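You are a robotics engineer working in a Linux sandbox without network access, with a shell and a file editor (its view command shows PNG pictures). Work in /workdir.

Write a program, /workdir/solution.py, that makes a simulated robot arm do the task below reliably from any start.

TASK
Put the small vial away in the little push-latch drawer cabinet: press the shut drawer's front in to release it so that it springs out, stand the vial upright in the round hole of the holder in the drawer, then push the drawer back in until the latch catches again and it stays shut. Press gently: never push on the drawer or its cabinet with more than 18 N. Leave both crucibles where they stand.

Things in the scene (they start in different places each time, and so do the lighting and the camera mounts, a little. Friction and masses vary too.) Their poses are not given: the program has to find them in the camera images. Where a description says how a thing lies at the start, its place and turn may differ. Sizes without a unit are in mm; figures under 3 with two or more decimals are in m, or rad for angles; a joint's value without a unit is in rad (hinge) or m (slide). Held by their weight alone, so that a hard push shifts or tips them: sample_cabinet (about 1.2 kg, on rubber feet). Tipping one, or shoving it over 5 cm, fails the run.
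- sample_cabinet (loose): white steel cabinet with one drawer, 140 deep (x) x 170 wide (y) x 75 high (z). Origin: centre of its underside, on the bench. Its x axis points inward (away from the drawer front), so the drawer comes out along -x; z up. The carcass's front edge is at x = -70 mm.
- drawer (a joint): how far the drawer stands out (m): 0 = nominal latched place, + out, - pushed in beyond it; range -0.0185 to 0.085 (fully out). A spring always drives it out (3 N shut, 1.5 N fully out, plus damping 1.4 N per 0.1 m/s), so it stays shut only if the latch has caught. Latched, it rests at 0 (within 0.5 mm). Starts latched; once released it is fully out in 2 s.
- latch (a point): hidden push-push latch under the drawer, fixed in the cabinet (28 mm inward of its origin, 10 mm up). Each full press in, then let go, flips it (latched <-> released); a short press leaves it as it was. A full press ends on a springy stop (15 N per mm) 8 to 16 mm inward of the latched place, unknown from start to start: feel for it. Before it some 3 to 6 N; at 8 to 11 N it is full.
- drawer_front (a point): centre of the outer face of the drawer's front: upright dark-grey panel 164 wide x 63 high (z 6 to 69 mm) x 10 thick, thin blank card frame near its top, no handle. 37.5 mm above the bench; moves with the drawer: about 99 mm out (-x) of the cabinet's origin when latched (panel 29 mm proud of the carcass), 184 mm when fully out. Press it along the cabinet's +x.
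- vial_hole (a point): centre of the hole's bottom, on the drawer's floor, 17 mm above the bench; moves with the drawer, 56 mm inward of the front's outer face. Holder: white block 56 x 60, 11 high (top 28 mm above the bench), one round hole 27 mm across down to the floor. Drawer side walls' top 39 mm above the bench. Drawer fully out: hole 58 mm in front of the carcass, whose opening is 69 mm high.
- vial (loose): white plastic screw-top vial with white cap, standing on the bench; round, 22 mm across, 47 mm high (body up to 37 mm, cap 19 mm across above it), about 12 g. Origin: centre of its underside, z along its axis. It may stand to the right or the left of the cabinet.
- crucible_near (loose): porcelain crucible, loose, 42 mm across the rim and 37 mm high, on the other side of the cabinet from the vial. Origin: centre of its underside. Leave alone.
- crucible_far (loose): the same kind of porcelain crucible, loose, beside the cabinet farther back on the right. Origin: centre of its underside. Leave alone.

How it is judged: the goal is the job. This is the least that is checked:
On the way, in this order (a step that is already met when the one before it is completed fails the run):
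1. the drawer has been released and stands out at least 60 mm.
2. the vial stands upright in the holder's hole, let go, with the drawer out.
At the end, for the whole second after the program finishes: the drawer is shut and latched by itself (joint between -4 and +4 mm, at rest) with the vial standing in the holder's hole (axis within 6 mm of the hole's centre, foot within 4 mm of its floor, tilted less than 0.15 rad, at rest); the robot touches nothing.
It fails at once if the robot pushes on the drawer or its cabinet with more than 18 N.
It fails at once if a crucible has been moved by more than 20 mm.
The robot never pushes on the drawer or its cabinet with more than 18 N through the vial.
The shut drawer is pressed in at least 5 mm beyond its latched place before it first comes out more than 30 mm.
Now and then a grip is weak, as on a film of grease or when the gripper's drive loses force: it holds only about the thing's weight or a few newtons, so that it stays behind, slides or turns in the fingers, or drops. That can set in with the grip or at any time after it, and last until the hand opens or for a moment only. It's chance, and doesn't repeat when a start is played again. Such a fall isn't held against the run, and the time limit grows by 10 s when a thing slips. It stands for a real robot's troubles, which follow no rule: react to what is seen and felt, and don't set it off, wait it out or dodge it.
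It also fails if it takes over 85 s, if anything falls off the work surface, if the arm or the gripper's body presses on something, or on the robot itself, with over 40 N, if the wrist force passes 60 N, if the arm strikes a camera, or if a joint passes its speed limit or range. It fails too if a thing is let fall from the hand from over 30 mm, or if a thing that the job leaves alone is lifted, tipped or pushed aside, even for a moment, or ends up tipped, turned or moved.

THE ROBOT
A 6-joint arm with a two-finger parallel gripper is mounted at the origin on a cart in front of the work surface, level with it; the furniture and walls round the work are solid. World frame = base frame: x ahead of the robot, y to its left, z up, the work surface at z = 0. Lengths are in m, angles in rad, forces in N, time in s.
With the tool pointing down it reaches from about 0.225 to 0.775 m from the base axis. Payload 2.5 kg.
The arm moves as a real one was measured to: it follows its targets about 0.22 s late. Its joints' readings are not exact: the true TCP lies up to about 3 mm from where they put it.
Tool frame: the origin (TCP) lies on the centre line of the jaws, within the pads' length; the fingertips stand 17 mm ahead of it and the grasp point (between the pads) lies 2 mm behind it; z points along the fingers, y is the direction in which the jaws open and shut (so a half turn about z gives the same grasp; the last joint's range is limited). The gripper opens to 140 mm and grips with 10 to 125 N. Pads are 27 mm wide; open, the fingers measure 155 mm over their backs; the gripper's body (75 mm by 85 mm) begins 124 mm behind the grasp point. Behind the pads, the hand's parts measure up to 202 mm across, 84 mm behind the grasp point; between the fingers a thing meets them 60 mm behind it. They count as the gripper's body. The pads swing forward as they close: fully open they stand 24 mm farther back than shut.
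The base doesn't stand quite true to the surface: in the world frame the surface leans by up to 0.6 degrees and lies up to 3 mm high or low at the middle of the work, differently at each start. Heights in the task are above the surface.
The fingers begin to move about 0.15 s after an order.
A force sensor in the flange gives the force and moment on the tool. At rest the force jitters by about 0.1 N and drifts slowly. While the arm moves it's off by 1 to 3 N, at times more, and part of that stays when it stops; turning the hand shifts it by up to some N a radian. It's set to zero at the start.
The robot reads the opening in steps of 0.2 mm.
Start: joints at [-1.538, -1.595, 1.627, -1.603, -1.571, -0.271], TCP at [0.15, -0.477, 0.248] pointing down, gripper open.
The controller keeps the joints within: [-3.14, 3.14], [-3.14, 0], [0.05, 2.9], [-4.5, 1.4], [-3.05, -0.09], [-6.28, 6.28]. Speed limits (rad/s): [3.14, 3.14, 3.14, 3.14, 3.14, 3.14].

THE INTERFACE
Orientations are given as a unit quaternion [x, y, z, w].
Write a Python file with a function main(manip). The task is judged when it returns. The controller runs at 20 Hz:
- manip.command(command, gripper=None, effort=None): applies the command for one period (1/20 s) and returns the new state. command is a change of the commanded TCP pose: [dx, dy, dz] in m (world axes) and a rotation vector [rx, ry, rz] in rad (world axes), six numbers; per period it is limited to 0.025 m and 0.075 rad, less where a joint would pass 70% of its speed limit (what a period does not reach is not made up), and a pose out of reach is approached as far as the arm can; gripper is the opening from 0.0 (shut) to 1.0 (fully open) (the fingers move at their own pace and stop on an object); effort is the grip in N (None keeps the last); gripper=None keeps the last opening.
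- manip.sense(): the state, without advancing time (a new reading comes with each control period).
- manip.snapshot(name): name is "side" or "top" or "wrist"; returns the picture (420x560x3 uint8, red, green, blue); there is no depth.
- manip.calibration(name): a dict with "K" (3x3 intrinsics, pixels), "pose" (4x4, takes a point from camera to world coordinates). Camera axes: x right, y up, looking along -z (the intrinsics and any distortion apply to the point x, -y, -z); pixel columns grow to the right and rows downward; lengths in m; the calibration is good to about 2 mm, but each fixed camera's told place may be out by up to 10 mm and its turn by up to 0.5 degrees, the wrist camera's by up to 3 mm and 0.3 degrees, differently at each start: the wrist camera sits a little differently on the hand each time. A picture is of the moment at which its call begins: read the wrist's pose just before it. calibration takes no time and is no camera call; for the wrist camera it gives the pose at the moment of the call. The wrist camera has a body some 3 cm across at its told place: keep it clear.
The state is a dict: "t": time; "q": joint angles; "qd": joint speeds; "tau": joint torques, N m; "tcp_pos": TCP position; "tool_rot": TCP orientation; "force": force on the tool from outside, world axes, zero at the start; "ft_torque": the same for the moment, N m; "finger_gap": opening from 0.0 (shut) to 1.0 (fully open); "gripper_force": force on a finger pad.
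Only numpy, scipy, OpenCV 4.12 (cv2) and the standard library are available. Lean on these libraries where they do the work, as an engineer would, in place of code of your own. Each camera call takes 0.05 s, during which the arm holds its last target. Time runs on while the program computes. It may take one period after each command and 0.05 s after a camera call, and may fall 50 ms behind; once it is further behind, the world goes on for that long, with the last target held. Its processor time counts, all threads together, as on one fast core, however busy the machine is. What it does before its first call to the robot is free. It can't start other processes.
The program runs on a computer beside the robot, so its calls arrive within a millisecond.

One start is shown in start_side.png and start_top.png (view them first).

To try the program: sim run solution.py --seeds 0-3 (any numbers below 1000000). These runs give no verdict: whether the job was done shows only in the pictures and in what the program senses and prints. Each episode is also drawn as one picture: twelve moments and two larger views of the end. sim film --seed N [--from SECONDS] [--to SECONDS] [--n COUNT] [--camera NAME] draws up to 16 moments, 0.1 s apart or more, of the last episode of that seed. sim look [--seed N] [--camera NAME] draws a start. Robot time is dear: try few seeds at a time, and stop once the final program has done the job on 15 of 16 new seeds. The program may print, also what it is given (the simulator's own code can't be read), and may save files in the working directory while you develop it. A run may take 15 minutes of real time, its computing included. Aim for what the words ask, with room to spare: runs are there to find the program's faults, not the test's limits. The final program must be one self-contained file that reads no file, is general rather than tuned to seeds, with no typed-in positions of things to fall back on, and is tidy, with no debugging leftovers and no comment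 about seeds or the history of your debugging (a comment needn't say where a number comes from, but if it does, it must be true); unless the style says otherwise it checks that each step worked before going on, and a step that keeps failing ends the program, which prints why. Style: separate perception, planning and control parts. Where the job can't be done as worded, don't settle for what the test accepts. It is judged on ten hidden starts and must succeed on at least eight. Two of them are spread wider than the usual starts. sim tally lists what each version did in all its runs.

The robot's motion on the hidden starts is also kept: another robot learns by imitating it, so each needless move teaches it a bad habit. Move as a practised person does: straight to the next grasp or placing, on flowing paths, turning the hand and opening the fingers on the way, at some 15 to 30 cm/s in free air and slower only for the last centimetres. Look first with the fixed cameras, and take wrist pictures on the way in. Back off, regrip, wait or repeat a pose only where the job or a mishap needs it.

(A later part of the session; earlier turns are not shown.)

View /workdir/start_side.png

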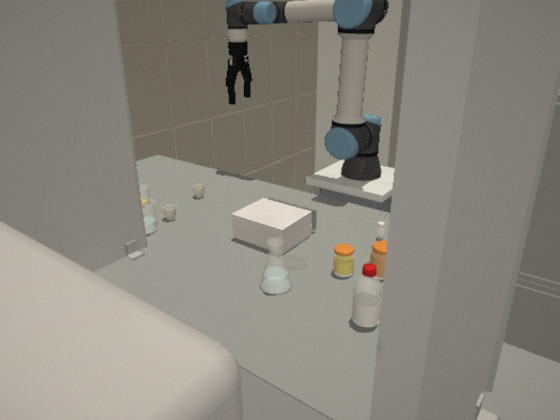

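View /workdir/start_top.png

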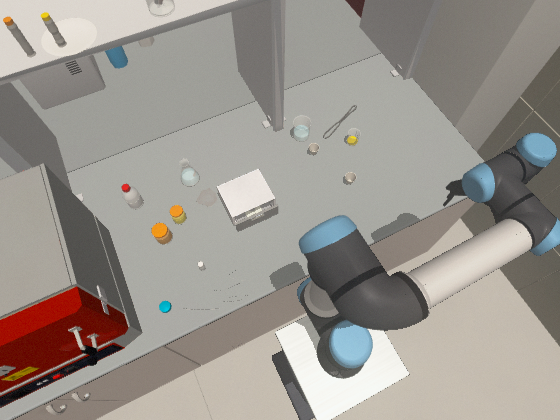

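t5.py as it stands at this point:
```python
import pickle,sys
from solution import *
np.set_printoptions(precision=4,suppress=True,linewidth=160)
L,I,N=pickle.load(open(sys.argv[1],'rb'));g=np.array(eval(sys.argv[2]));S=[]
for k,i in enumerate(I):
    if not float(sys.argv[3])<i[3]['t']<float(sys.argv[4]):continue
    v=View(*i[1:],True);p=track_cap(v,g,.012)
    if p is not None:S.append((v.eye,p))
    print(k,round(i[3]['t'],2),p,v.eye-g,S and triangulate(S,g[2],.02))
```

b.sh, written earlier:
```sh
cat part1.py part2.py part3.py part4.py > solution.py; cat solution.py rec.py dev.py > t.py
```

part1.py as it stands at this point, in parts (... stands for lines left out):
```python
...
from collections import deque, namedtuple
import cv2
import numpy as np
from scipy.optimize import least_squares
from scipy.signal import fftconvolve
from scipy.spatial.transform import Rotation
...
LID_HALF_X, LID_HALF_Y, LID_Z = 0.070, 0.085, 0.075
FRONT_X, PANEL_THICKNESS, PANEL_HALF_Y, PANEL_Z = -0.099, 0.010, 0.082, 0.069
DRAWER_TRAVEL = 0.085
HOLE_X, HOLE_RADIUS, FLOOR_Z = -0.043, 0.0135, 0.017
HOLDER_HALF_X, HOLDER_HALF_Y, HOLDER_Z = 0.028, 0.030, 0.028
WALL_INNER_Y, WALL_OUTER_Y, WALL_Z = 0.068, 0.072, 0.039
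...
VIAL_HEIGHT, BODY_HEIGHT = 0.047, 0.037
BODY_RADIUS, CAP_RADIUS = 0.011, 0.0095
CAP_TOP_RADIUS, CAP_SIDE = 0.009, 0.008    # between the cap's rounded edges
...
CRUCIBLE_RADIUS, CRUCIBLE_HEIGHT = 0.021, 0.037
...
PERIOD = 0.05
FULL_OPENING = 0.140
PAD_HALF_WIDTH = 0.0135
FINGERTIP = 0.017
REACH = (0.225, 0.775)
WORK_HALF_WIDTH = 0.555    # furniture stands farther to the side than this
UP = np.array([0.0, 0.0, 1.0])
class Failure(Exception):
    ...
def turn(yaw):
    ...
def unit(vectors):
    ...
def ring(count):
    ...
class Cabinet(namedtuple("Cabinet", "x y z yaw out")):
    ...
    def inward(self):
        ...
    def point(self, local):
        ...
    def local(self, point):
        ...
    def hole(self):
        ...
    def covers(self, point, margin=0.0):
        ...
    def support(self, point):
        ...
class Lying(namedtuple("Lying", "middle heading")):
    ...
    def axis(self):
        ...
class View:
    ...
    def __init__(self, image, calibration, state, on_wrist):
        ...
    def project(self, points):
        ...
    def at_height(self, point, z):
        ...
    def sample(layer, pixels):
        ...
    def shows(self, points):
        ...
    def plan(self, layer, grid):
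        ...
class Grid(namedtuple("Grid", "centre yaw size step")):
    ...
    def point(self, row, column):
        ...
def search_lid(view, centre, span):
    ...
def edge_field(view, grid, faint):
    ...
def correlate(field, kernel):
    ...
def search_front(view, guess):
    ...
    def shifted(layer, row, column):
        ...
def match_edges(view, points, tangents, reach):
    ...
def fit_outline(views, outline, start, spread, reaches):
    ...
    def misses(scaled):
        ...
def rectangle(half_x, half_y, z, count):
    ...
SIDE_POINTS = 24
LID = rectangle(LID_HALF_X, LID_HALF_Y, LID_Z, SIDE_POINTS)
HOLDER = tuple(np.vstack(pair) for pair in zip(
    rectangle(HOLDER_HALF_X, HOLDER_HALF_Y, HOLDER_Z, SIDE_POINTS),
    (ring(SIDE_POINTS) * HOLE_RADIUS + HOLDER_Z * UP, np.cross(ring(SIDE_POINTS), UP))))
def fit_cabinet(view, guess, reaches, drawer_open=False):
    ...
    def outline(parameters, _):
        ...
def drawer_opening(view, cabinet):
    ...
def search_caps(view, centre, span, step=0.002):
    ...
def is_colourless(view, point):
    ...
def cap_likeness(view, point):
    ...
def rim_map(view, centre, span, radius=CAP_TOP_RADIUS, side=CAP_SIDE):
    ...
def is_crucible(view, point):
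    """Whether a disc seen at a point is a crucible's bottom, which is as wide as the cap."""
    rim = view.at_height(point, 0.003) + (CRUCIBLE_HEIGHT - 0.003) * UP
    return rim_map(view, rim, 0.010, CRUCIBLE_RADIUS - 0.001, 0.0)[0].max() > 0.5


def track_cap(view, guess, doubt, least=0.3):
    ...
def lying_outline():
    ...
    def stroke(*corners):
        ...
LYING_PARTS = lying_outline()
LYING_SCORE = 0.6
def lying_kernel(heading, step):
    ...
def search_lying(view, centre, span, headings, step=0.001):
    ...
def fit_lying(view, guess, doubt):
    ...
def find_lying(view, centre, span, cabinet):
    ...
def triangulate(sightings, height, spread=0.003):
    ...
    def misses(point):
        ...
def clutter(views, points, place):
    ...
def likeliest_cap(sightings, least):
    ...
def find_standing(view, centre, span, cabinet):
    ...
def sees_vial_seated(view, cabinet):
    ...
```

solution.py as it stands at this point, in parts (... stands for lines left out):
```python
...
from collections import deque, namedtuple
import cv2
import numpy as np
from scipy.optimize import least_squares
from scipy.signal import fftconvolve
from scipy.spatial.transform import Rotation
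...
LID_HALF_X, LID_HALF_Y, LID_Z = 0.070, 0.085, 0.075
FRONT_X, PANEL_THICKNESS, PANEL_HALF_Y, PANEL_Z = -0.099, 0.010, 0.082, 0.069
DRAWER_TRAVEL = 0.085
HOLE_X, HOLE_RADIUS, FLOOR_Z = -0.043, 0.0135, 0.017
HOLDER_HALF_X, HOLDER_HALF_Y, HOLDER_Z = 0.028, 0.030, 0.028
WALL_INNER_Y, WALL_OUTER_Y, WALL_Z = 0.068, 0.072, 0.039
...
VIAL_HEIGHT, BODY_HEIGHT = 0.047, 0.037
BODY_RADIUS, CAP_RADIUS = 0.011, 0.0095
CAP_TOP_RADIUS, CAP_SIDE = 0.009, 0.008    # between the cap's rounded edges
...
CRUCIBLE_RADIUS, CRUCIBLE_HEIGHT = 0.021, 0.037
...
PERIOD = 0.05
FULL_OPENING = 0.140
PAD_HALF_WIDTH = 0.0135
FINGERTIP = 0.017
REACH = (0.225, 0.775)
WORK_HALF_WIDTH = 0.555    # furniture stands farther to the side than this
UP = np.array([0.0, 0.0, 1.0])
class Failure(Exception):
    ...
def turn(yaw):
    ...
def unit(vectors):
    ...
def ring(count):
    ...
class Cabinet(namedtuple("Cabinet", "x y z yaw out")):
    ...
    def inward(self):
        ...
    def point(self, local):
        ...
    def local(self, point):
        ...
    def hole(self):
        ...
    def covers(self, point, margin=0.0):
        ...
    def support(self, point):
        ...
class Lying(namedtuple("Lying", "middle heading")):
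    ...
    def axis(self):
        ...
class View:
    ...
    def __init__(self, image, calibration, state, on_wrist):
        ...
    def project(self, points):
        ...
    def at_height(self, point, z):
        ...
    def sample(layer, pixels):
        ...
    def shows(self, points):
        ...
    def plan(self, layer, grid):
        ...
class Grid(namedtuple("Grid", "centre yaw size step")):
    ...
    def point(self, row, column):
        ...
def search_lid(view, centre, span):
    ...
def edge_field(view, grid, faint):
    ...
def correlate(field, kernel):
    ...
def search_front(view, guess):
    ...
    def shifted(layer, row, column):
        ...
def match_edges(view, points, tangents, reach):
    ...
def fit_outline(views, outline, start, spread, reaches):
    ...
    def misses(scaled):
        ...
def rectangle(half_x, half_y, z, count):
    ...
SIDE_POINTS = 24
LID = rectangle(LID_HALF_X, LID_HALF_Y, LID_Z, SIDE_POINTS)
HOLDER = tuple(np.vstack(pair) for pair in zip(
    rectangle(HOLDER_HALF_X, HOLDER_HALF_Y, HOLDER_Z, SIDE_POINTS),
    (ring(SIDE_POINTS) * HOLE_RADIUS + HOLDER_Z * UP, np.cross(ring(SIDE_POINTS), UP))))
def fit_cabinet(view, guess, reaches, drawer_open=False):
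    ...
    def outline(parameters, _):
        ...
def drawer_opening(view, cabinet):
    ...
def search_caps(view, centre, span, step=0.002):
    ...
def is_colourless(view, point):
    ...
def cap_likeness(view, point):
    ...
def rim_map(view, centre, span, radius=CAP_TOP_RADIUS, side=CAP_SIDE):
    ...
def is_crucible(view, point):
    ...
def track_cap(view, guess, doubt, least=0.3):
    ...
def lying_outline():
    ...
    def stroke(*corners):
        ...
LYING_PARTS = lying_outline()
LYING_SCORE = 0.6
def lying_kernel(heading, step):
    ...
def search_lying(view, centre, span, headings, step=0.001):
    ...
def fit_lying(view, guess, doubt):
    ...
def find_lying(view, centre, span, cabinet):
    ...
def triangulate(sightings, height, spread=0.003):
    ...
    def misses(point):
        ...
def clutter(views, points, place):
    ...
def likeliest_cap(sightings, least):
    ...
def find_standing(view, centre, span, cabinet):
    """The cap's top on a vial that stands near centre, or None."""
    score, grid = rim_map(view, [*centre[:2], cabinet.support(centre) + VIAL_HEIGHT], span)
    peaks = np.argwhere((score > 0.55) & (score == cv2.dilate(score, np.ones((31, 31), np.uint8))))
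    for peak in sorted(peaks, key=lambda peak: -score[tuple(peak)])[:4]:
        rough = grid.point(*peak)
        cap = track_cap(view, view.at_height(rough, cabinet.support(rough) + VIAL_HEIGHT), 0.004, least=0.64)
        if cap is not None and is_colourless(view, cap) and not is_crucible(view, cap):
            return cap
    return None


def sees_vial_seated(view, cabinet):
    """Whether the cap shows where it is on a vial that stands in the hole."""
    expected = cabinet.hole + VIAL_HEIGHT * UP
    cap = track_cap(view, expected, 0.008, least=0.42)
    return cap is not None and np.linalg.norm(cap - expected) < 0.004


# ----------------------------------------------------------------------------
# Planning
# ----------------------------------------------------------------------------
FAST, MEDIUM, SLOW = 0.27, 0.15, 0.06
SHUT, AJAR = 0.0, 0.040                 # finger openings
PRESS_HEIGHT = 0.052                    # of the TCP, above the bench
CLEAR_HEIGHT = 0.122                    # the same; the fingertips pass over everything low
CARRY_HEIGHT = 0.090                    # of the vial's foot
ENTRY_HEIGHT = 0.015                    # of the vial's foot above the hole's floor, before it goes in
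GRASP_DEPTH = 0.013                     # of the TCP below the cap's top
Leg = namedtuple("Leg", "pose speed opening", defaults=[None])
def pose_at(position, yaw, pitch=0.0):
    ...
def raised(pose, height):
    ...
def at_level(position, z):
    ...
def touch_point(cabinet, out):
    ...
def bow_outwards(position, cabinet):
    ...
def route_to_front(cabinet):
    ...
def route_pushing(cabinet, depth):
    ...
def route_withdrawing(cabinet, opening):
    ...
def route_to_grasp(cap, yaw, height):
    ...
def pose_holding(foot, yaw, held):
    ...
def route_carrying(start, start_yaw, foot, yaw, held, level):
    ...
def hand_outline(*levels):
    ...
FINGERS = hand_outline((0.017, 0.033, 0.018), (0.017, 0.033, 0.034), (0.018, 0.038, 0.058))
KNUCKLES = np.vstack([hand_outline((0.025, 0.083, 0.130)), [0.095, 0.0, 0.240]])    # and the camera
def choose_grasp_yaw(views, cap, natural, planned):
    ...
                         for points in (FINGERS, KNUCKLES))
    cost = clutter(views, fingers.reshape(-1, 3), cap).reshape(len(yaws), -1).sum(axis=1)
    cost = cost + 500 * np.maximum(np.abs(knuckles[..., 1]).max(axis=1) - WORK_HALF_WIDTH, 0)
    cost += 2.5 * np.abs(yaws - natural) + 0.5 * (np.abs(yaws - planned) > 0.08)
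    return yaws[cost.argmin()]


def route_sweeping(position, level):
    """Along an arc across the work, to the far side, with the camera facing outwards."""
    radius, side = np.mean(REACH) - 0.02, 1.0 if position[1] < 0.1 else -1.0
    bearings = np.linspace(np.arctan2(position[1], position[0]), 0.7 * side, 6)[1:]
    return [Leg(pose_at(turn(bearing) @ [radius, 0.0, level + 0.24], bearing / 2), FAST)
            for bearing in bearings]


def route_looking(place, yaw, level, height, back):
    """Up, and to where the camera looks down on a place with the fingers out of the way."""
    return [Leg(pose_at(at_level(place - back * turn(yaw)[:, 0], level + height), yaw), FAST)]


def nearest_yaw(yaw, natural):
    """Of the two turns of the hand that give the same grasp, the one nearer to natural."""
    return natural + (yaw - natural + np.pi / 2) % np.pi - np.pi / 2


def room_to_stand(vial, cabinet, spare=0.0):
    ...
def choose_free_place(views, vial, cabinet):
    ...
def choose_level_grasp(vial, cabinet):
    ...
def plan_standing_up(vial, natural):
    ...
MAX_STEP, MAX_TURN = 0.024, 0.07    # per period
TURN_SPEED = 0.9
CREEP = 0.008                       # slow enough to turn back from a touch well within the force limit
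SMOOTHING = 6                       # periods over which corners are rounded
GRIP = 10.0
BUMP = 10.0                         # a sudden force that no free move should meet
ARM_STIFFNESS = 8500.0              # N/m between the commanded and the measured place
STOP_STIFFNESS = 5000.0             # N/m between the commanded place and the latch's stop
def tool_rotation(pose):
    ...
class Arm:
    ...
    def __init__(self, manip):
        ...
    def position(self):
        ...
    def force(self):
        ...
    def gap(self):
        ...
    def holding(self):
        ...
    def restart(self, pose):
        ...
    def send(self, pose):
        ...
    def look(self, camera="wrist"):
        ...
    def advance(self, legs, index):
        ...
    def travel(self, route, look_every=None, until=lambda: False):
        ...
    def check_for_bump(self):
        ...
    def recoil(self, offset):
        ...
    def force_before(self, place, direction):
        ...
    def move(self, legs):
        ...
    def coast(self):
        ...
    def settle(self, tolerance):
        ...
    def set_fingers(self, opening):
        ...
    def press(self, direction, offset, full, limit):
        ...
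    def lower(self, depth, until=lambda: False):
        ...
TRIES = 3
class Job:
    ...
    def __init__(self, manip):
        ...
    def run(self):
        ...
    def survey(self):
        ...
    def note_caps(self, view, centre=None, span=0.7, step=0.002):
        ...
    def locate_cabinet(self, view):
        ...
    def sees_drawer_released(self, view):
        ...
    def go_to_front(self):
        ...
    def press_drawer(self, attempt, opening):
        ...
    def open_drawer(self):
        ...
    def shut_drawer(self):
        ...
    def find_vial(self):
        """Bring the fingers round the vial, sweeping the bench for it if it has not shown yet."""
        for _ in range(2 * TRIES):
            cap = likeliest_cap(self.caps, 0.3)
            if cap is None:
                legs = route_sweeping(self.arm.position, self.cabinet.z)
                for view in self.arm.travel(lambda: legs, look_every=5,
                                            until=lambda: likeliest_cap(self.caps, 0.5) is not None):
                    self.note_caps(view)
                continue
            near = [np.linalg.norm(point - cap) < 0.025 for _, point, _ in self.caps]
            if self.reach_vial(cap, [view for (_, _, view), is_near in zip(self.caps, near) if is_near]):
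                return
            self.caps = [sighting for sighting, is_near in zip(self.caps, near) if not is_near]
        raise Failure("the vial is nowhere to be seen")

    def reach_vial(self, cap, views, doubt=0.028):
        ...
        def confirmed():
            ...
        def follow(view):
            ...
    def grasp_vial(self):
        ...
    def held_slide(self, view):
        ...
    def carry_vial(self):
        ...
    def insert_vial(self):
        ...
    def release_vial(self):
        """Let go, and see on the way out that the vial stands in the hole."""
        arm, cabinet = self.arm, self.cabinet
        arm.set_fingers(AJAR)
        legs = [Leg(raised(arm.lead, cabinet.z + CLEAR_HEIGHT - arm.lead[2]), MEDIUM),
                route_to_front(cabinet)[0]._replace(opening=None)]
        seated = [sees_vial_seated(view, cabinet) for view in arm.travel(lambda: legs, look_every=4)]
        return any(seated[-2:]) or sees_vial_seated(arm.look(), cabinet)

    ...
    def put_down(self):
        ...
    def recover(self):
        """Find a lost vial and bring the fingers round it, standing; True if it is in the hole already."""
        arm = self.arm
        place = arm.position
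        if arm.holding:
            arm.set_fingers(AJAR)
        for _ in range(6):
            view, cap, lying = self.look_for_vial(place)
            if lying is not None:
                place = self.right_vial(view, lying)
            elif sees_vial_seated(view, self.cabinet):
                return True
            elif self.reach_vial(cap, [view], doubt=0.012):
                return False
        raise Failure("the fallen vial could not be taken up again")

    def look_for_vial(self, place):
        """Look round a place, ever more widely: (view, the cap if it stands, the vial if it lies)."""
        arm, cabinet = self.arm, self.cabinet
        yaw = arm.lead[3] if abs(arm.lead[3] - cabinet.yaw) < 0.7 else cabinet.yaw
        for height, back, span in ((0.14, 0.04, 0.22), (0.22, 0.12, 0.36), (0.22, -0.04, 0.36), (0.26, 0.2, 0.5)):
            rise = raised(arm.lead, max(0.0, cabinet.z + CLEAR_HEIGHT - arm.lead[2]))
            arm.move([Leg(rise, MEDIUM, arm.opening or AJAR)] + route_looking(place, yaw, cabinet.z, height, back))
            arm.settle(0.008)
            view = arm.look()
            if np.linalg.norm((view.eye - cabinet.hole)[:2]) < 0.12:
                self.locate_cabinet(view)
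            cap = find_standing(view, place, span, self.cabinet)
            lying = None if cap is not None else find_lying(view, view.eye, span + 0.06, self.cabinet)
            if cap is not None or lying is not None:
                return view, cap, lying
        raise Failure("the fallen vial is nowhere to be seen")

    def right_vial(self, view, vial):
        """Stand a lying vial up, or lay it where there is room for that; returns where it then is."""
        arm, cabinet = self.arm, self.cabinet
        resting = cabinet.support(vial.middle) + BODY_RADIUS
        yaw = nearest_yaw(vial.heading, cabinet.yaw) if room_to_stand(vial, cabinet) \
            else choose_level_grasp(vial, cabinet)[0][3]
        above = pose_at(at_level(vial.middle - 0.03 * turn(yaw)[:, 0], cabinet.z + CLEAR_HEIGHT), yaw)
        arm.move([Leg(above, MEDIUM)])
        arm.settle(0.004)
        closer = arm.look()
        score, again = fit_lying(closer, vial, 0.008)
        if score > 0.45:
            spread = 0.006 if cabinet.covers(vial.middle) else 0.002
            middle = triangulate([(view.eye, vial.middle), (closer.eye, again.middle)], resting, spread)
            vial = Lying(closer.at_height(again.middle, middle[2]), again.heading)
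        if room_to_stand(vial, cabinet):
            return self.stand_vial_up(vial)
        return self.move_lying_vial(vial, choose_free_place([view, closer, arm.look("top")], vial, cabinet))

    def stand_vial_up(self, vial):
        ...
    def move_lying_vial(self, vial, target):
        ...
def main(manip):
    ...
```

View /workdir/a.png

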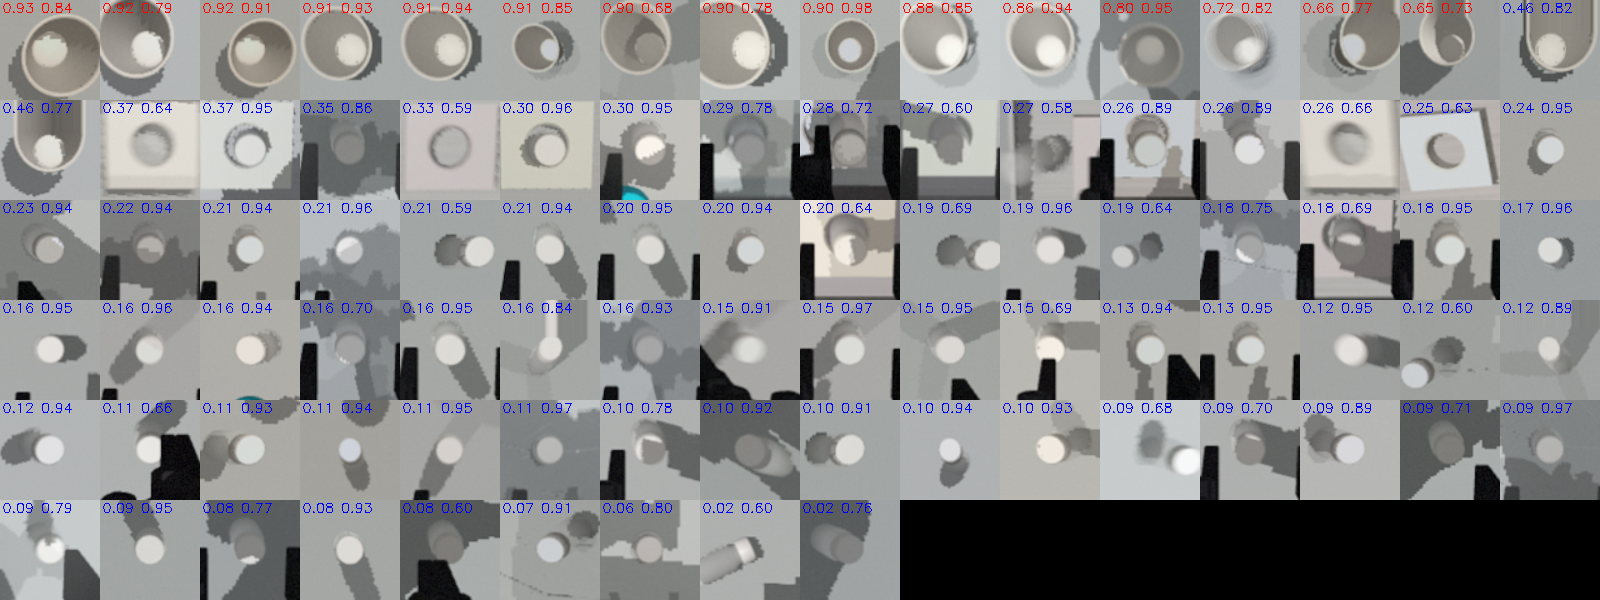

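```bash
cd /workdir; sed -i 's/0.0)\[0\].max() > 0.5$/0.0)[0].max() > 0.43/' part1.py; sh b.sh; cat > t8.py <<'E'
import pickle,glob,time
from solution import *
np.set_printoptions(precision=3,suppress=True,linewidth=160)
W=[]
for f in sorted(glob.glob('d/r_*')):
    L,I,N=pickle.load(open(f,'rb'));cab=None
    for i in I:
        v=View(*i[1:],i[0]=='wrist')
        if i[0]!='wrist':
            if i[3]['t']<.2:
                r=search_lid(v,(.5,0),.9)
                if r[0]>.7:cab=r[1]
            continue
        if i[3]['t']<4:
            s,c=search_front(v,cab)
            if s>.6:cab=fit_cabinet(v,c,(5,3,2)) or cab
            continue
        cab=cab._replace(out=.0857);e=cab.hole+.047*UP
        if np.linalg.norm((v.eye-e)[:2])>.1 or .1<i[3]['finger_gap']<.2 or not v.shows(e)[0] or (drawer_opening(v,cab) or 0)<.084:continue
        sc,g=rim_map(v,e,.016);pk=np.unravel_index(sc.argmax(),sc.shape);d=np.linalg.norm(g.point(*pk)-e)
        im=cv2.resize(cv2.getRectSubPix(v.image,(80,80),tuple(map(float,v.project(e)))),(100,100));cv2.putText(im,'%.2f %.1f'%(sc.max(),d*1e3),(2,12),0,.45,(255,0,0) if sees_vial_seated(v,cab) else (0,0,255));W.append((sc.max(),im))
W=[w[1] for w in sorted(W,key=lambda w:-w[0])][:160]
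while len(W)%16:W.append(W[0]*0)
cv2.imwrite('a.png',np.vstack([np.hstack(W[i:i+16]) for i in range(0,len(W),16)])[...,::-1])
E
python3 t8.py
```

View /workdir/a.png

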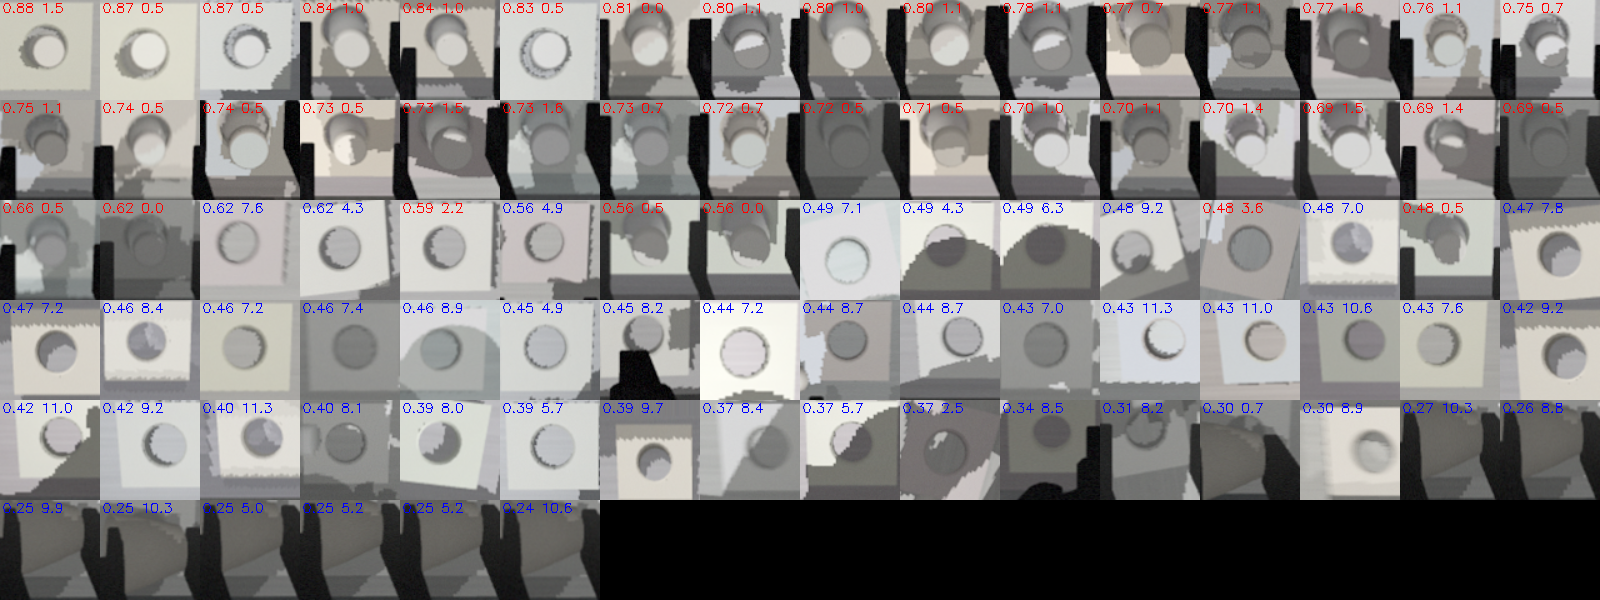

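```bash
cd /workdir; python3 - <<'E'
s=open('part1.py').read()
s=s.replace('''    """Whether the cap shows where it is on a vial that stands in the hole."""
    expected = cabinet.hole + VIAL_HEIGHT * UP
    cap = track_cap(view, expected, 0.008, least=0.42)
''','''    """Whether the cap shows where it is on a vial that stands in the hole.

    It takes a slanting view: from straight above the empty hole looks much the same.
    """
    expected = cabinet.hole + VIAL_HEIGHT * UP
    if np.linalg.norm((view.eye - expected)[:2]) < 0.05:
        return False
    cap = track_cap(view, expected, 0.008, least=0.38)
''')
s=s.replace('''        if cap is not None and is_colourless(view, cap) and not is_crucible(view, cap):
            return cap''','''        if cap is None or np.linalg.norm((cap - cabinet.hole)[:2]) < 0.006:
            continue
        if is_colourless(view, cap) and not is_crucible(view, cap):
            return cap''').replace("on a vial that stands near centre, or None.","on a vial that stands near centre, outside the hole; or None.")
open('part1.py','w').write(s)
s=open('part2.py').read()
a=s.index("def route_sweeping");b=s.index("def route_looking")
s=s[:a]+'''def route_sweeping(position, side, level):
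    """Along an arc over the bench, to its left (side 1) or right (-1), with the camera facing outwards."""
    bearings = np.linspace(np.arctan2(position[1], position[0]), 0.7 * side, 5)[1:]
    return [Leg(pose_at(turn(bearing) @ [np.mean(REACH), 0.0, level + 0.24], bearing / 2), FAST)
            for bearing in bearings]


'''+s[b:]
s=s.replace('"""Up, and to where the camera','"""To where the camera')
open('part2.py','w').write(s)
s=open('part4.py').read()
s=s.replace('''        for _ in range(2 * TRIES):
            cap = likeliest_cap(self.caps, 0.3)
            if cap is None:
                legs = route_sweeping(self.arm.position, self.cabinet.z)
''','''        side = 1    # the right has been passed over on the way to the cabinet
        for _ in range(2 * TRIES):
            cap = likeliest_cap(self.caps, 0.3)
            if cap is None:
                legs, side = route_sweeping(self.arm.position, side, self.cabinet.z), -side
''')
s=s.replace("return any(seated[-2:]) or","return any(seated) or")
s=s.replace('''        for _ in range(6):
            view, cap, lying = self.look_for_vial(place)
''','''        if self.cabinet.covers(place):
            self.rise_and_look(self.cabinet.hole, self.cabinet.yaw, CLEAR_HEIGHT, 0.0)
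            if sees_vial_seated(arm.look(), self.cabinet):
                return True
        for _ in range(6):
            view, cap, lying = self.look_for_vial(place)
''').replace('''            elif sees_vial_seated(view, self.cabinet):
                return True
''','')
s=s.replace('''        if self.cabinet.covers(place):
            self.rise_and_look(self.cabinet.hole, self.cabinet.yaw, CLEAR_HEIGHT, 0.0)
            if sees_vial_seated(arm.look(), self.cabinet):
                return True
''','''        if self.cabinet.covers(place):
            view = self.look_down_on(self.cabinet.hole, self.cabinet.yaw, CLEAR_HEIGHT, 0.0)
            if sees_vial_seated(view, self.cabinet):
                return True
''')
a=s.index("            rise = raised(arm.lead");b=s.index("            cap = find_standing(")
s=s[:a]+"            view = self.look_down_on(place, yaw, height, back)\n"+s[b:]
s=s.replace("    def look_for_vial(",'''    def look_down_on(self, place, yaw, height, back):
        """Rise clear, opening the fingers, and take a picture from above and back of a place."""
        arm, level = self.arm, self.cabinet.z
        rise = raised(arm.lead, max(0.0, level + CLEAR_HEIGHT - arm.lead[2]))
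        arm.move([Leg(rise, MEDIUM, arm.opening or AJAR), Leg(pose_looking(place, yaw, level + height, back), FAST)])
        arm.settle(0.004)
        view = arm.look()
        if np.linalg.norm((view.eye - self.cabinet.hole)[:2]) < 0.12:
            self.locate_cabinet(view)
        return view

    def look_for_vial(''')
a=s.index("        above = pose_at(at_level(vial.middle - 0.03");b=s.index("        score, again = fit_lying")
s=s[:a]+"        closer = self.look_down_on(vial.middle, yaw, CLEAR_HEIGHT, 0.03)\n"+s[b:]
open('part4.py','w').write(s)
s=open('part2.py').read()
a=s.index("def route_looking");b=s.index("def nearest_yaw")
s=s[:a]+'''def pose_looking(place, yaw, height, back):
    """A pose back of a place, from which the camera sees it with the fingers out of the way."""
    return pose_at(at_level(place - back * turn(yaw)[:, 0], height), yaw)


'''+s[b:]
open('part2.py','w').write(s)
E
sh b.sh; sim run t.py --seeds 100-107 | grep -v -e survey -e ' press ' -e drawn
cat > blank.py <<'E'

_snap=Rec.snapshot
def _blank(s,n):
    im=_snap(s,n);return im*0+150 if n=='top' else im
Rec.snapshot=_blank
E
cat solution.py rec.py blank.py dev.py > tb.py; sim run tb.py --seeds 41-42 | grep -v -e ' press ' -e drawn
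```

```text
seed 100: ran (40.55 s)
  peaks (forces smoothed over 0.04 s; joint_speed as a share of its limit): {'wrist_N': 11.31, 'joint_speed': 0.28}
  printed:
     0.05- 8.40 press_drawer  0.016
     8.60-11.00 reach_vial True 
    11.00-11.65 grasp_vial True (array([ 0.0009, -0.0001, -0.0124]), array([0.5693, 0.326 , 0.0394, 0.0313, 0.    ]), 0.0205)
    11.65-13.95 carry_vial True (array([ 0.0009, -0.0001, -0.0124]), array([ 0.6585, -0.0098, -0.0016, -0.2673,  0.0859]), 'entry 0.0650', 'gf 12.2')
    14.35-15.60 lower 0.0575941528442966 
    16.25-17.65 lower 0.0577081150898274 
    18.30-19.65 lower 0.05758430485153059 
    22.35-23.75 lower 0.040302924970688006 
    19.90-23.75 put_down  
    13.95-23.75 insert_vial False 
    24.10-25.35 look_for_vial (array([0.4922, 0.2395, 0.0463]), None) 
    25.35-26.80 reach_vial True 
    23.75-26.80 recover False 
    26.80-27.45 grasp_vial True (array([-0.    ,  0.0003, -0.0124]), array([ 0.4931,  0.2394,  0.0336, -0.2689,  0.    ]), 0.0206)
    27.45-29.45 carry_vial True (array([-0.    ,  0.0003, -0.0124]), array([ 0.6587, -0.0099, -0.0018, -0.2674,  0.0857]), 'entry 0.0649', 'gf 12.7')
    29.85-31.95 lower 0.050696002643461434 
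    29.45-32.00 insert_vial True 
    32.00-33.20 release_vial True 
    33.20-38.60 press_drawer  0.016
    33.20-39.25 shut_drawer  
    d/r_613341.pkl
seed 101: ran (23.05 s)
  peaks (forces smoothed over 0.04 s; joint_speed as a share of its limit): {'wrist_N': 11.05, 'joint_speed': 0.22}
  printed:
     0.05- 7.00 press_drawer  0.0115
     7.05- 9.15 reach_vial True 
     9.15- 9.85 grasp_vial True (array([ 0.0012,  0.0006, -0.0124]), array([0.3472, 0.2791, 0.0291, 0.0661, 0.    ]), 0.0206)
     9.85-12.35 carry_vial True (array([ 0.0012,  0.0006, -0.0124]), array([ 0.6564, -0.0282, -0.0008,  0.0647,  0.086 ]), 'entry 0.0658', 'gf 12.4')
    12.80-15.10 lower 0.05000156308038862 
    12.35-15.15 insert_vial True 
    15.15-16.35 release_vial True 
    16.35-21.10 press_drawer  0.0122
    16.35-21.75 shut_drawer  
    d/r_643541.pkl
seed 102: ran (22.8 s, 0.05 s of it while the program computed)
  peaks (forces smoothed over 0.04 s; joint_speed as a share of its limit): {'wrist_N': 11.68, 'joint_speed': 0.26}
  printed:
     0.05- 6.85 press_drawer  0.0127
     7.35- 9.20 reach_vial True 
     9.20- 9.90 grasp_vial True (array([ 0.0008,  0.0002, -0.0124]), array([ 0.3739,  0.3246,  0.0312, -0.1138,  0.    ]), 0.0206)
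     9.90-12.10 carry_vial True (array([ 0.0008,  0.0002, -0.0124]), array([ 0.5466,  0.0208, -0.0045, -0.1111,  0.0855]), 'entry 0.0620', 'gf 13.0')
    12.55-14.70 lower 0.04743093414273432 
    12.10-14.75 insert_vial True 
    14.75-15.95 release_vial True 
    15.95-20.80 press_drawer  0.0133
    15.95-21.45 shut_drawer  
    d/r_576251.pkl
seed 103: ran (24.8 s)
  peaks (forces smoothed over 0.04 s; joint_speed as a share of its limit): {'wrist_N': 11.22, 'joint_speed': 0.25}
  printed:
     0.05- 7.40 press_drawer  0.016
     7.60-10.35 reach_vial True 
    10.35-11.00 grasp_vial True (array([ 0.0006,  0.0019, -0.0125]), array([0.4005, 0.2962, 0.0304, 0.2227, 0.    ]), 0.0206)
    11.00-14.00 carry_vial True (array([ 0.0006,  0.0019, -0.0125]), array([ 0.5444, -0.1597, -0.0032,  0.2235,  0.086 ]), 'entry 0.0632', 'gf 12.4')
    14.35-16.60 lower 0.0478624343888434 
    14.00-16.65 insert_vial True 
    16.65-17.85 release_vial True 
    17.85-22.85 press_drawer  0.016
    17.85-23.50 shut_drawer  
    d/r_593090.pkl
seed 104: ran (24.55 s, 0.05 s of it while the program computed)
  peaks (forces smoothed over 0.04 s; joint_speed as a share of its limit): {'wrist_N': 11.23, 'joint_speed': 0.25}
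  printed:
     0.05- 7.60 press_drawer  0.0125
     8.10-10.45 reach_vial True 
    10.45-11.10 grasp_vial True (array([-0.0001, -0.0001, -0.0124]), array([ 0.4611, -0.2663,  0.034 , -0.2158,  0.    ]), 0.0206)
    11.10-13.70 carry_vial True (array([-0.0001, -0.0001, -0.0124]), array([ 0.6721,  0.0844,  0.0001, -0.2169,  0.0858]), 'entry 0.0668', 'gf 12.5')
    14.10-16.10 lower 0.053404472531509053 
    13.70-16.15 insert_vial True 
    16.15-17.35 release_vial True 
    17.35-22.55 press_drawer  0.0135
    17.35-23.20 shut_drawer  
    d/r_558333.pkl
seed 105: ran (21.65 s)
  peaks (forces smoothed over 0.04 s; joint_speed as a share of its limit): {'wrist_N': 11.3, 'joint_speed': 0.23}
  printed:
     0.05- 6.85 press_drawer  0.0118
     6.90- 8.65 reach_vial True 
     8.65- 9.30 grasp_vial True (array([-0.0004,  0.0026, -0.0129]), array([ 0.4907, -0.2309,  0.038 ,  0.0173,  0.    ]), 0.0206)
     9.30-11.40 carry_vial True (array([-0.0004,  0.0026, -0.0129]), array([0.6348, 0.011 , 0.0026, 0.0159, 0.086 ]), 'entry 0.0688', 'gf 12.3')
    11.80-13.75 lower 0.055710911824279924 
    11.40-13.80 insert_vial True 
    13.80-15.00 release_vial True 
    15.00-19.70 press_drawer  0.0113
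    15.00-20.35 shut_drawer  
    d/r_619362.pkl
seed 106: ran (24.65 s)
  peaks (forces smoothed over 0.04 s; joint_speed as a share of its limit): {'wrist_N': 11.23, 'joint_speed': 0.24}
  printed:
     0.05- 7.35 press_drawer  0.0154
     7.55-10.20 reach_vial True 
    10.20-10.90 grasp_vial True (array([ 0.0011,  0.001 , -0.0125]), array([ 0.3866,  0.3098,  0.0356, -0.0149,  0.    ]), 0.0206)
    10.90-13.90 carry_vial True (array([ 0.0011,  0.001 , -0.0125]), array([ 0.5915, -0.1921, -0.0014, -0.016 ,  0.0855]), 'entry 0.0648', 'gf 12.6')
    14.30-16.40 lower 0.050985552926273395 
    13.90-16.45 insert_vial True 
    16.45-17.65 release_vial True 
    17.65-22.70 press_drawer  0.016
    17.65-23.35 shut_drawer  
    d/r_574924.pkl
seed 107: ran (22.2 s)
  peaks (forces smoothed over 0.04 s; joint_speed as a share of its limit): {'wrist_N': 11.59, 'joint_speed': 0.23}
  printed:
     0.05- 7.05 press_drawer  0.012
     7.10- 9.10 reach_vial True 
     9.10- 9.75 grasp_vial True (array([-0.0008,  0.001 , -0.0126]), array([ 0.5542, -0.3363,  0.0333,  0.1523,  0.    ]), 0.0206)
     9.75-11.95 carry_vial True (array([-0.0008,  0.001 , -0.0126]), array([ 0.5764, -0.0522, -0.0012,  0.1528,  0.0857]), 'entry 0.0652', 'gf 16.0')
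    12.35-14.15 lower 0.05333736821688409 
    11.95-14.20 insert_vial True 
    14.20-15.40 release_vial True 
    15.40-20.25 press_drawer  0.0128
    15.40-20.90 shut_drawer  
    d/r_587093.pkl
8 run
seed 41: ran (27.65 s, 0.05 s of it while the program computed)
  peaks (forces smoothed over 0.04 s; joint_speed as a share of its limit): {'wrist_N': 11.32, 'joint_speed': 0.25}
  printed:
     0.00- 0.10 survey  (array([0.6253, 0.0739, 0.    , 0.2   , 0.    ]), False)
     0.10- 7.80 press_drawer  0.0142
     8.00-10.20 reach_vial False 
    12.30-14.05 reach_vial True 
    14.05-14.70 grasp_vial True (array([ 0.0011,  0.0002, -0.0121]), array([0.5047, 0.4031, 0.0345, 0.2057, 0.    ]), 0.0206)
    14.70-17.10 carry_vial True (array([ 0.0011,  0.0002, -0.0121]), array([0.6557, 0.0954, 0.0035, 0.2042, 0.0866]), 'entry 0.0703', 'gf 12.5')
    17.55-19.75 lower 0.05541011271499484 
    17.10-19.80 insert_vial True 
    19.80-21.00 release_vial True 
    21.00-25.65 press_drawer  0.014
    21.00-26.30 shut_drawer  
    d/r_611833.pkl
seed 42: ran (24.1 s)
  peaks (forces smoothed over 0.04 s; joint_speed as a share of its limit): {'wrist_N': 11.38, 'joint_speed': 0.22}
  printed:
     0.00- 0.10 survey  (array([ 0.5625, -0.0967,  0.    ,  0.1   ,  0.    ]), False)
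     0.10- 5.90 press_drawer  0.009
     7.90- 9.50 reach_vial True 
     9.50-10.20 grasp_vial True (array([ 0.0001, -0.0003, -0.0125]), array([0.4367, 0.4278, 0.038 , 0.1292, 0.    ]), 0.0206)
    10.20-13.30 carry_vial True (array([ 0.0001, -0.0003, -0.0125]), array([ 0.5684, -0.0907,  0.0022,  0.1289,  0.0855]), 'entry 0.0686', 'gf 12.7')
    13.75-16.05 lower 0.05275636542722631 
    13.30-16.10 insert_vial True 
    16.10-17.30 release_vial True 
    17.30-22.15 press_drawer  0.0101
    17.30-22.80 shut_drawer  
    d/r_584746.pkl
2 run
```

```bash
cd /workdir; python3 t5.py d/r_613341.pkl "[.569,.326,.046]" 8.5 11.7; python3 - <<'E'
import pickle
from solution import *
np.set_printoptions(precision=3,suppress=True,linewidth=160)
L,I,N=pickle.load(open('d/r_611833.pkl','rb'));W=[]
for i in I[2:16]:
    v=View(*i[1:],True)
    for a,b in search_caps(v,[*v.eye[:2],.047],.7)[:3]:
        print(round(i[3]['t'],2),round(a,2),b,track_cap(v,b,.004,.5),is_crucible(v,b))
        if a>.2:W.append(cv2.resize(cv2.getRectSubPix(v.image,(80,80),tuple(map(float,v.project(b)))),(200,200)))
L,I,N=pickle.load(open('d/r_613341.pkl','rb'))
for i in I:
    if 9.5<i[3]['t']<11.7:
        v=View(*i[1:],True);W.append(cv2.resize(cv2.getRectSubPix(v.image,(80,80),tuple(map(float,v.project(np.array([.569,.326,.046]))))),(200,200)))
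cv2.imwrite('a.png',np.hstack(W)[...,::-1])
E
```

View /workdir/a.png

```text
12 8.55 None [-0.0039 -0.2889  0.2564] []
13 8.8 None [-0.0141 -0.2827  0.2727] []
14 9.05 None [-0.0068 -0.2426  0.2784] []
15 9.3 [0.5664 0.3306 0.046 ] [ 0.0101 -0.1698  0.2803] [0.5664 0.3306 0.046 ]
16 9.55 [0.5671 0.3296 0.046 ] [ 0.0253 -0.0915  0.2815] [0.567  0.3289 0.0485]
17 9.8 [0.5681 0.3275 0.046 ] [ 0.0376 -0.0177  0.2825] [0.5676 0.3274 0.0513]
18 10.05 [0.5683 0.3253 0.046 ] [0.0498 0.0207 0.2826] [0.5682 0.3268 0.0525]
19 10.3 [0.5681 0.3251 0.046 ] [0.0627 0.0254 0.2826] [0.569  0.3262 0.0534]
20 10.55 [0.568  0.3252 0.046 ] [0.0708 0.0229 0.2716] [0.5693 0.3261 0.0534]
21 10.8 [0.568  0.3252 0.046 ] [0.0732 0.0211 0.2438] [0.5695 0.326  0.0533]
22 11.6 [0.5679 0.3256 0.046 ] [0.0739 0.0203 0.2005] [0.5696 0.3261 0.0528]
1.25 0.25 [ 0.493 -0.322  0.047] [ 0.495 -0.319  0.047] True
1.55 0.31 [ 0.501 -0.317  0.047] [ 0.502 -0.315  0.047] True
1.85 0.29 [ 0.507 -0.313  0.047] [ 0.506 -0.31   0.047] True
2.15 0.33 [ 0.509 -0.3    0.047] [ 0.508 -0.302  0.047] True
2.75 0.2 [0.588 0.016 0.047] None False
7.8 0.1 [0.58  0.066 0.047] None False
7.95 0.13 [0.577 0.061 0.047] None False
```

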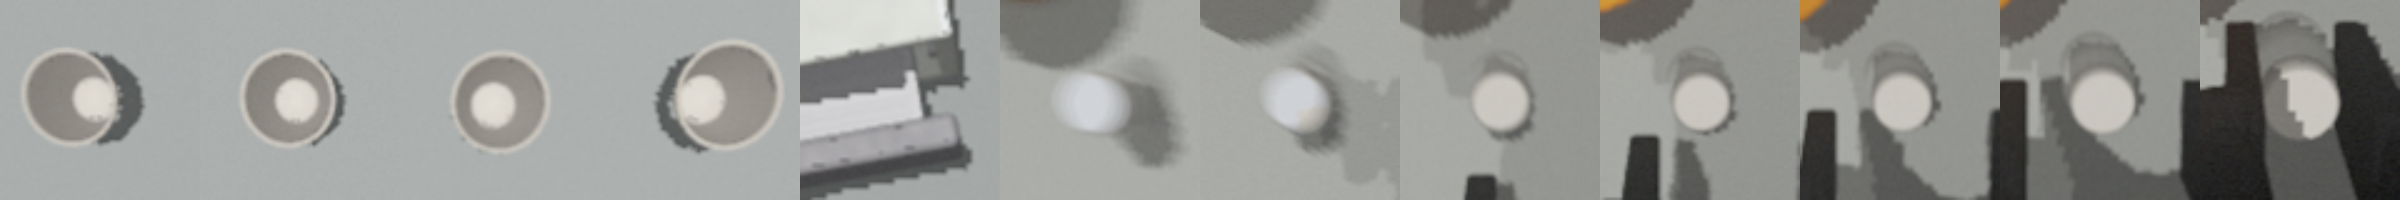

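```bash
cd /workdir; cat > t9.py <<'E'
import pickle,glob
from solution import *
import solution
np.set_printoptions(precision=1,suppress=True,linewidth=160)
def track2(view,guess,doubt,rad,frac):
    if not view.shows(guess)[0]:return None
    score,grid=rim_map(view,guess,2*doubt)
    peak=np.unravel_index(score.argmax(),score.shape)
    if score[peak]<.42:return None
    near=np.hypot(*(np.indices(score.shape)-np.reshape(peak,(2,1,1))))<rad
    w=np.maximum(score-frac*score[peak],0)*near
    return grid.point(*(np.indices(score.shape)*w).sum(axis=(1,2))/w.sum())
D=[]
for f in sorted(glob.glob('d/r_*')):
    L,I,N=pickle.load(open(f,'rb'));S=[l[2] for l in L];T=np.array([s['t'] for s in S]);P=np.array([s['tcp_pos'] for s in S]);G=np.array([s['finger_gap']*140 for s in S]);F=np.array([s['gripper_force'] for s in S])
    k=np.flatnonzero((F>8)&(G>15))
    if not len(k):continue
    k=k[0];e=k+np.argmax((G[k:]>24)|(G[k:]<15))
    if T[e]-T[k]<4 or G[e]<15:continue
    kk=k+40+np.argmin(P[k+40:min(e,k+105),2]);touch=P[kk,2]
    cab=None;V=[]
    for i in I:
        v=View(*i[1:],i[0]=='wrist');t=i[3]['t']
        if i[0]!='wrist':
            if t<.2:
                r=search_lid(v,(.5,0),.9)
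                if r[0]>.7:cab=r[1]
        elif t<4:
            s,c=search_front(v,cab)
            if s>.6:cab=fit_cabinet(v,c,(5,3,2)) or cab
        elif T[k]-3<t<T[k]+.3:
            j=np.argmin(abs(T-t));dt=T[j]-T[j-1];v.vel=(P[j]-P[j-1])/dt;v.om=(Rotation.from_quat(S[j]['tool_rot'])*Rotation.from_quat(S[j-1]['tool_rot']).inv()).as_rotvec()/dt;V.append(v);z0=cab.z
        elif T[k]<t<T[kk] and np.linalg.norm((v.tcp-P[kk])[:2])<.05:cab=fit_cabinet(v,cab._replace(out=.085),(5,3,2),True) or cab
    truth=P[k+1,2]+cab.z+.064-touch
    g=np.array([*P[k,:2],z0+.047]);D.append((f,truth,g,[[(v.eye,p,v.vel+np.cross(v.om,p-v.tcp)) for v in V if (p:=track2(v,g,.012,*par)) is not None] for par in((3.5,.85),(12,.7))]))
pickle.dump(D,open('tri.pkl','wb'))
E
python3 t9.py; cat > t10.py <<'E'
import pickle,numpy as np
from scipy.optimize import least_squares
np.set_printoptions(precision=1,suppress=True,linewidth=160)
D=pickle.load(open('tri.pkl','rb'))
def tri(S,h,ts,vn,last,loss='cauchy'):
    S=S if last else S[:-1]
    e,p,v=np.array(S).transpose(1,0,2);d=np.linalg.norm(p-e,axis=1,keepdims=True);r=(p-e)/d;n=np.hypot(.002*d,vn*np.linalg.norm(np.cross(v,r),axis=1,keepdims=True))
    f=lambda x:np.r_[(np.cross(x[:3]-e+x[3]*v,r)/n).ravel(),(x[2]-h)/.003,x[3]/ts]
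    return least_squares(f,[*np.median(p[-3:],axis=0),0],loss=loss,x_scale=.001).x
R=[]
for f,t,g,SS in D:
    a=[tri(SS[0],g[2],1e-6,0,0),tri(SS[0],g[2],1e-6,.02,1),tri(SS[0],g[2],.01,.003,1),tri(SS[0],g[2],.01,.006,1,'soft_l1'),tri(SS[1],g[2],.01,.003,1),tri(SS[1],g[2],.01,.002,1,'soft_l1'),tri(SS[1],g[2],.01,.006,1,'soft_l1')]
    R.append([g[2]-t]+[x[2]-t for x in a]);print(f,len(SS[0]),np.array(R[-1])*1e3,'tau',np.array([a[2][3],a[5][3]])*1e3)
R=np.array(R)*1e3;print(R.mean(0),R.std(0),abs(R-R.mean(0)).max(0))
E
python3 t10.py
```

```text
d/r_558333.pkl 6 [1.7 1.5 1.4 1.8 1.6 1.8 1.9 1.7] tau [-1. -1.]
d/r_568777.pkl 7 [ 0.5  1.4 -0.5  0.5  0.6  0.5  0.6  0.6] tau [ 1.5 -1.4]
d/r_574924.pkl 6 [-1.2  1.1 -0.7 -0.7 -1.1 -0.6 -0.6 -1. ] tau [6.1 6.1]
d/r_576251.pkl 6 [-1.5  0.2 -1.5 -1.1 -1.4 -1.  -1.1 -1.3] tau [3.  2.9]
d/r_582930.pkl 6 [2.1 0.7 1.5 2.  2.  2.1 2.2 2.1] tau [-3.9 -5. ]
d/r_584746.pkl 8 [-1.9  0.3 -1.5 -1.4 -1.5 -1.5 -1.4 -1.5] tau [3.6 3.5]
d/r_587093.pkl 7 [2.3 3.2 2.6 5.9 4.  5.9 5.2 4. ] tau [-5.5 -4.9]
d/r_593090.pkl 7 [-0.3 -0.7 -0.2 -1.3 -1.  -1.1 -1.5 -0.9] tau [2.4 3.7]
d/r_595640.pkl 7 [ 0.2 -0.4  0.2 -0.7 -0.7 -0.9 -1.  -0.8] tau [2.1 3.5]
d/r_598827.pkl 7 [-2.2  2.1 -1.3  2.1  0.8  2.2  2.2  0.8] tau [-1.3 -1.2]
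d/r_610076.pkl 7 [1.4 1.4 0.7 0.7 0.7 0.6 0.5 0.6] tau [0.9 1.4]
d/r_611833.pkl 9 [ 2.6 -0.5  0.3 -2.5 -1.8 -2.6 -2.5 -1.9] tau [4.9 5.3]
d/r_613341.pkl 8 [-2.  -0.1 -0.1  2.1  1.5  1.8  2.1  1.4] tau [12.2 11.7]
d/r_619362.pkl 6 [1.  2.8 1.2 1.7 2.1 1.8 2.7 2.3] tau [ 1.6 -0.9]
d/r_624505.pkl 7 [-3.  -4.6 -3.6 -5.4 -4.9 -5.4 -5.5 -4.9] tau [2.6 3.2]
d/r_643541.pkl 7 [ 3.6 -1.2  1.9 -1.6 -0.7 -1.5 -1.4 -0.5] tau [2.7 3.5]
[0.2 0.4 0.  0.1 0.  0.1 0.2 0. ] [1.9 1.8 1.5 2.5 2.  2.5 2.5 2. ] [3.4 5.1 3.6 5.8 4.9 5.8 5.6 5. ]
```

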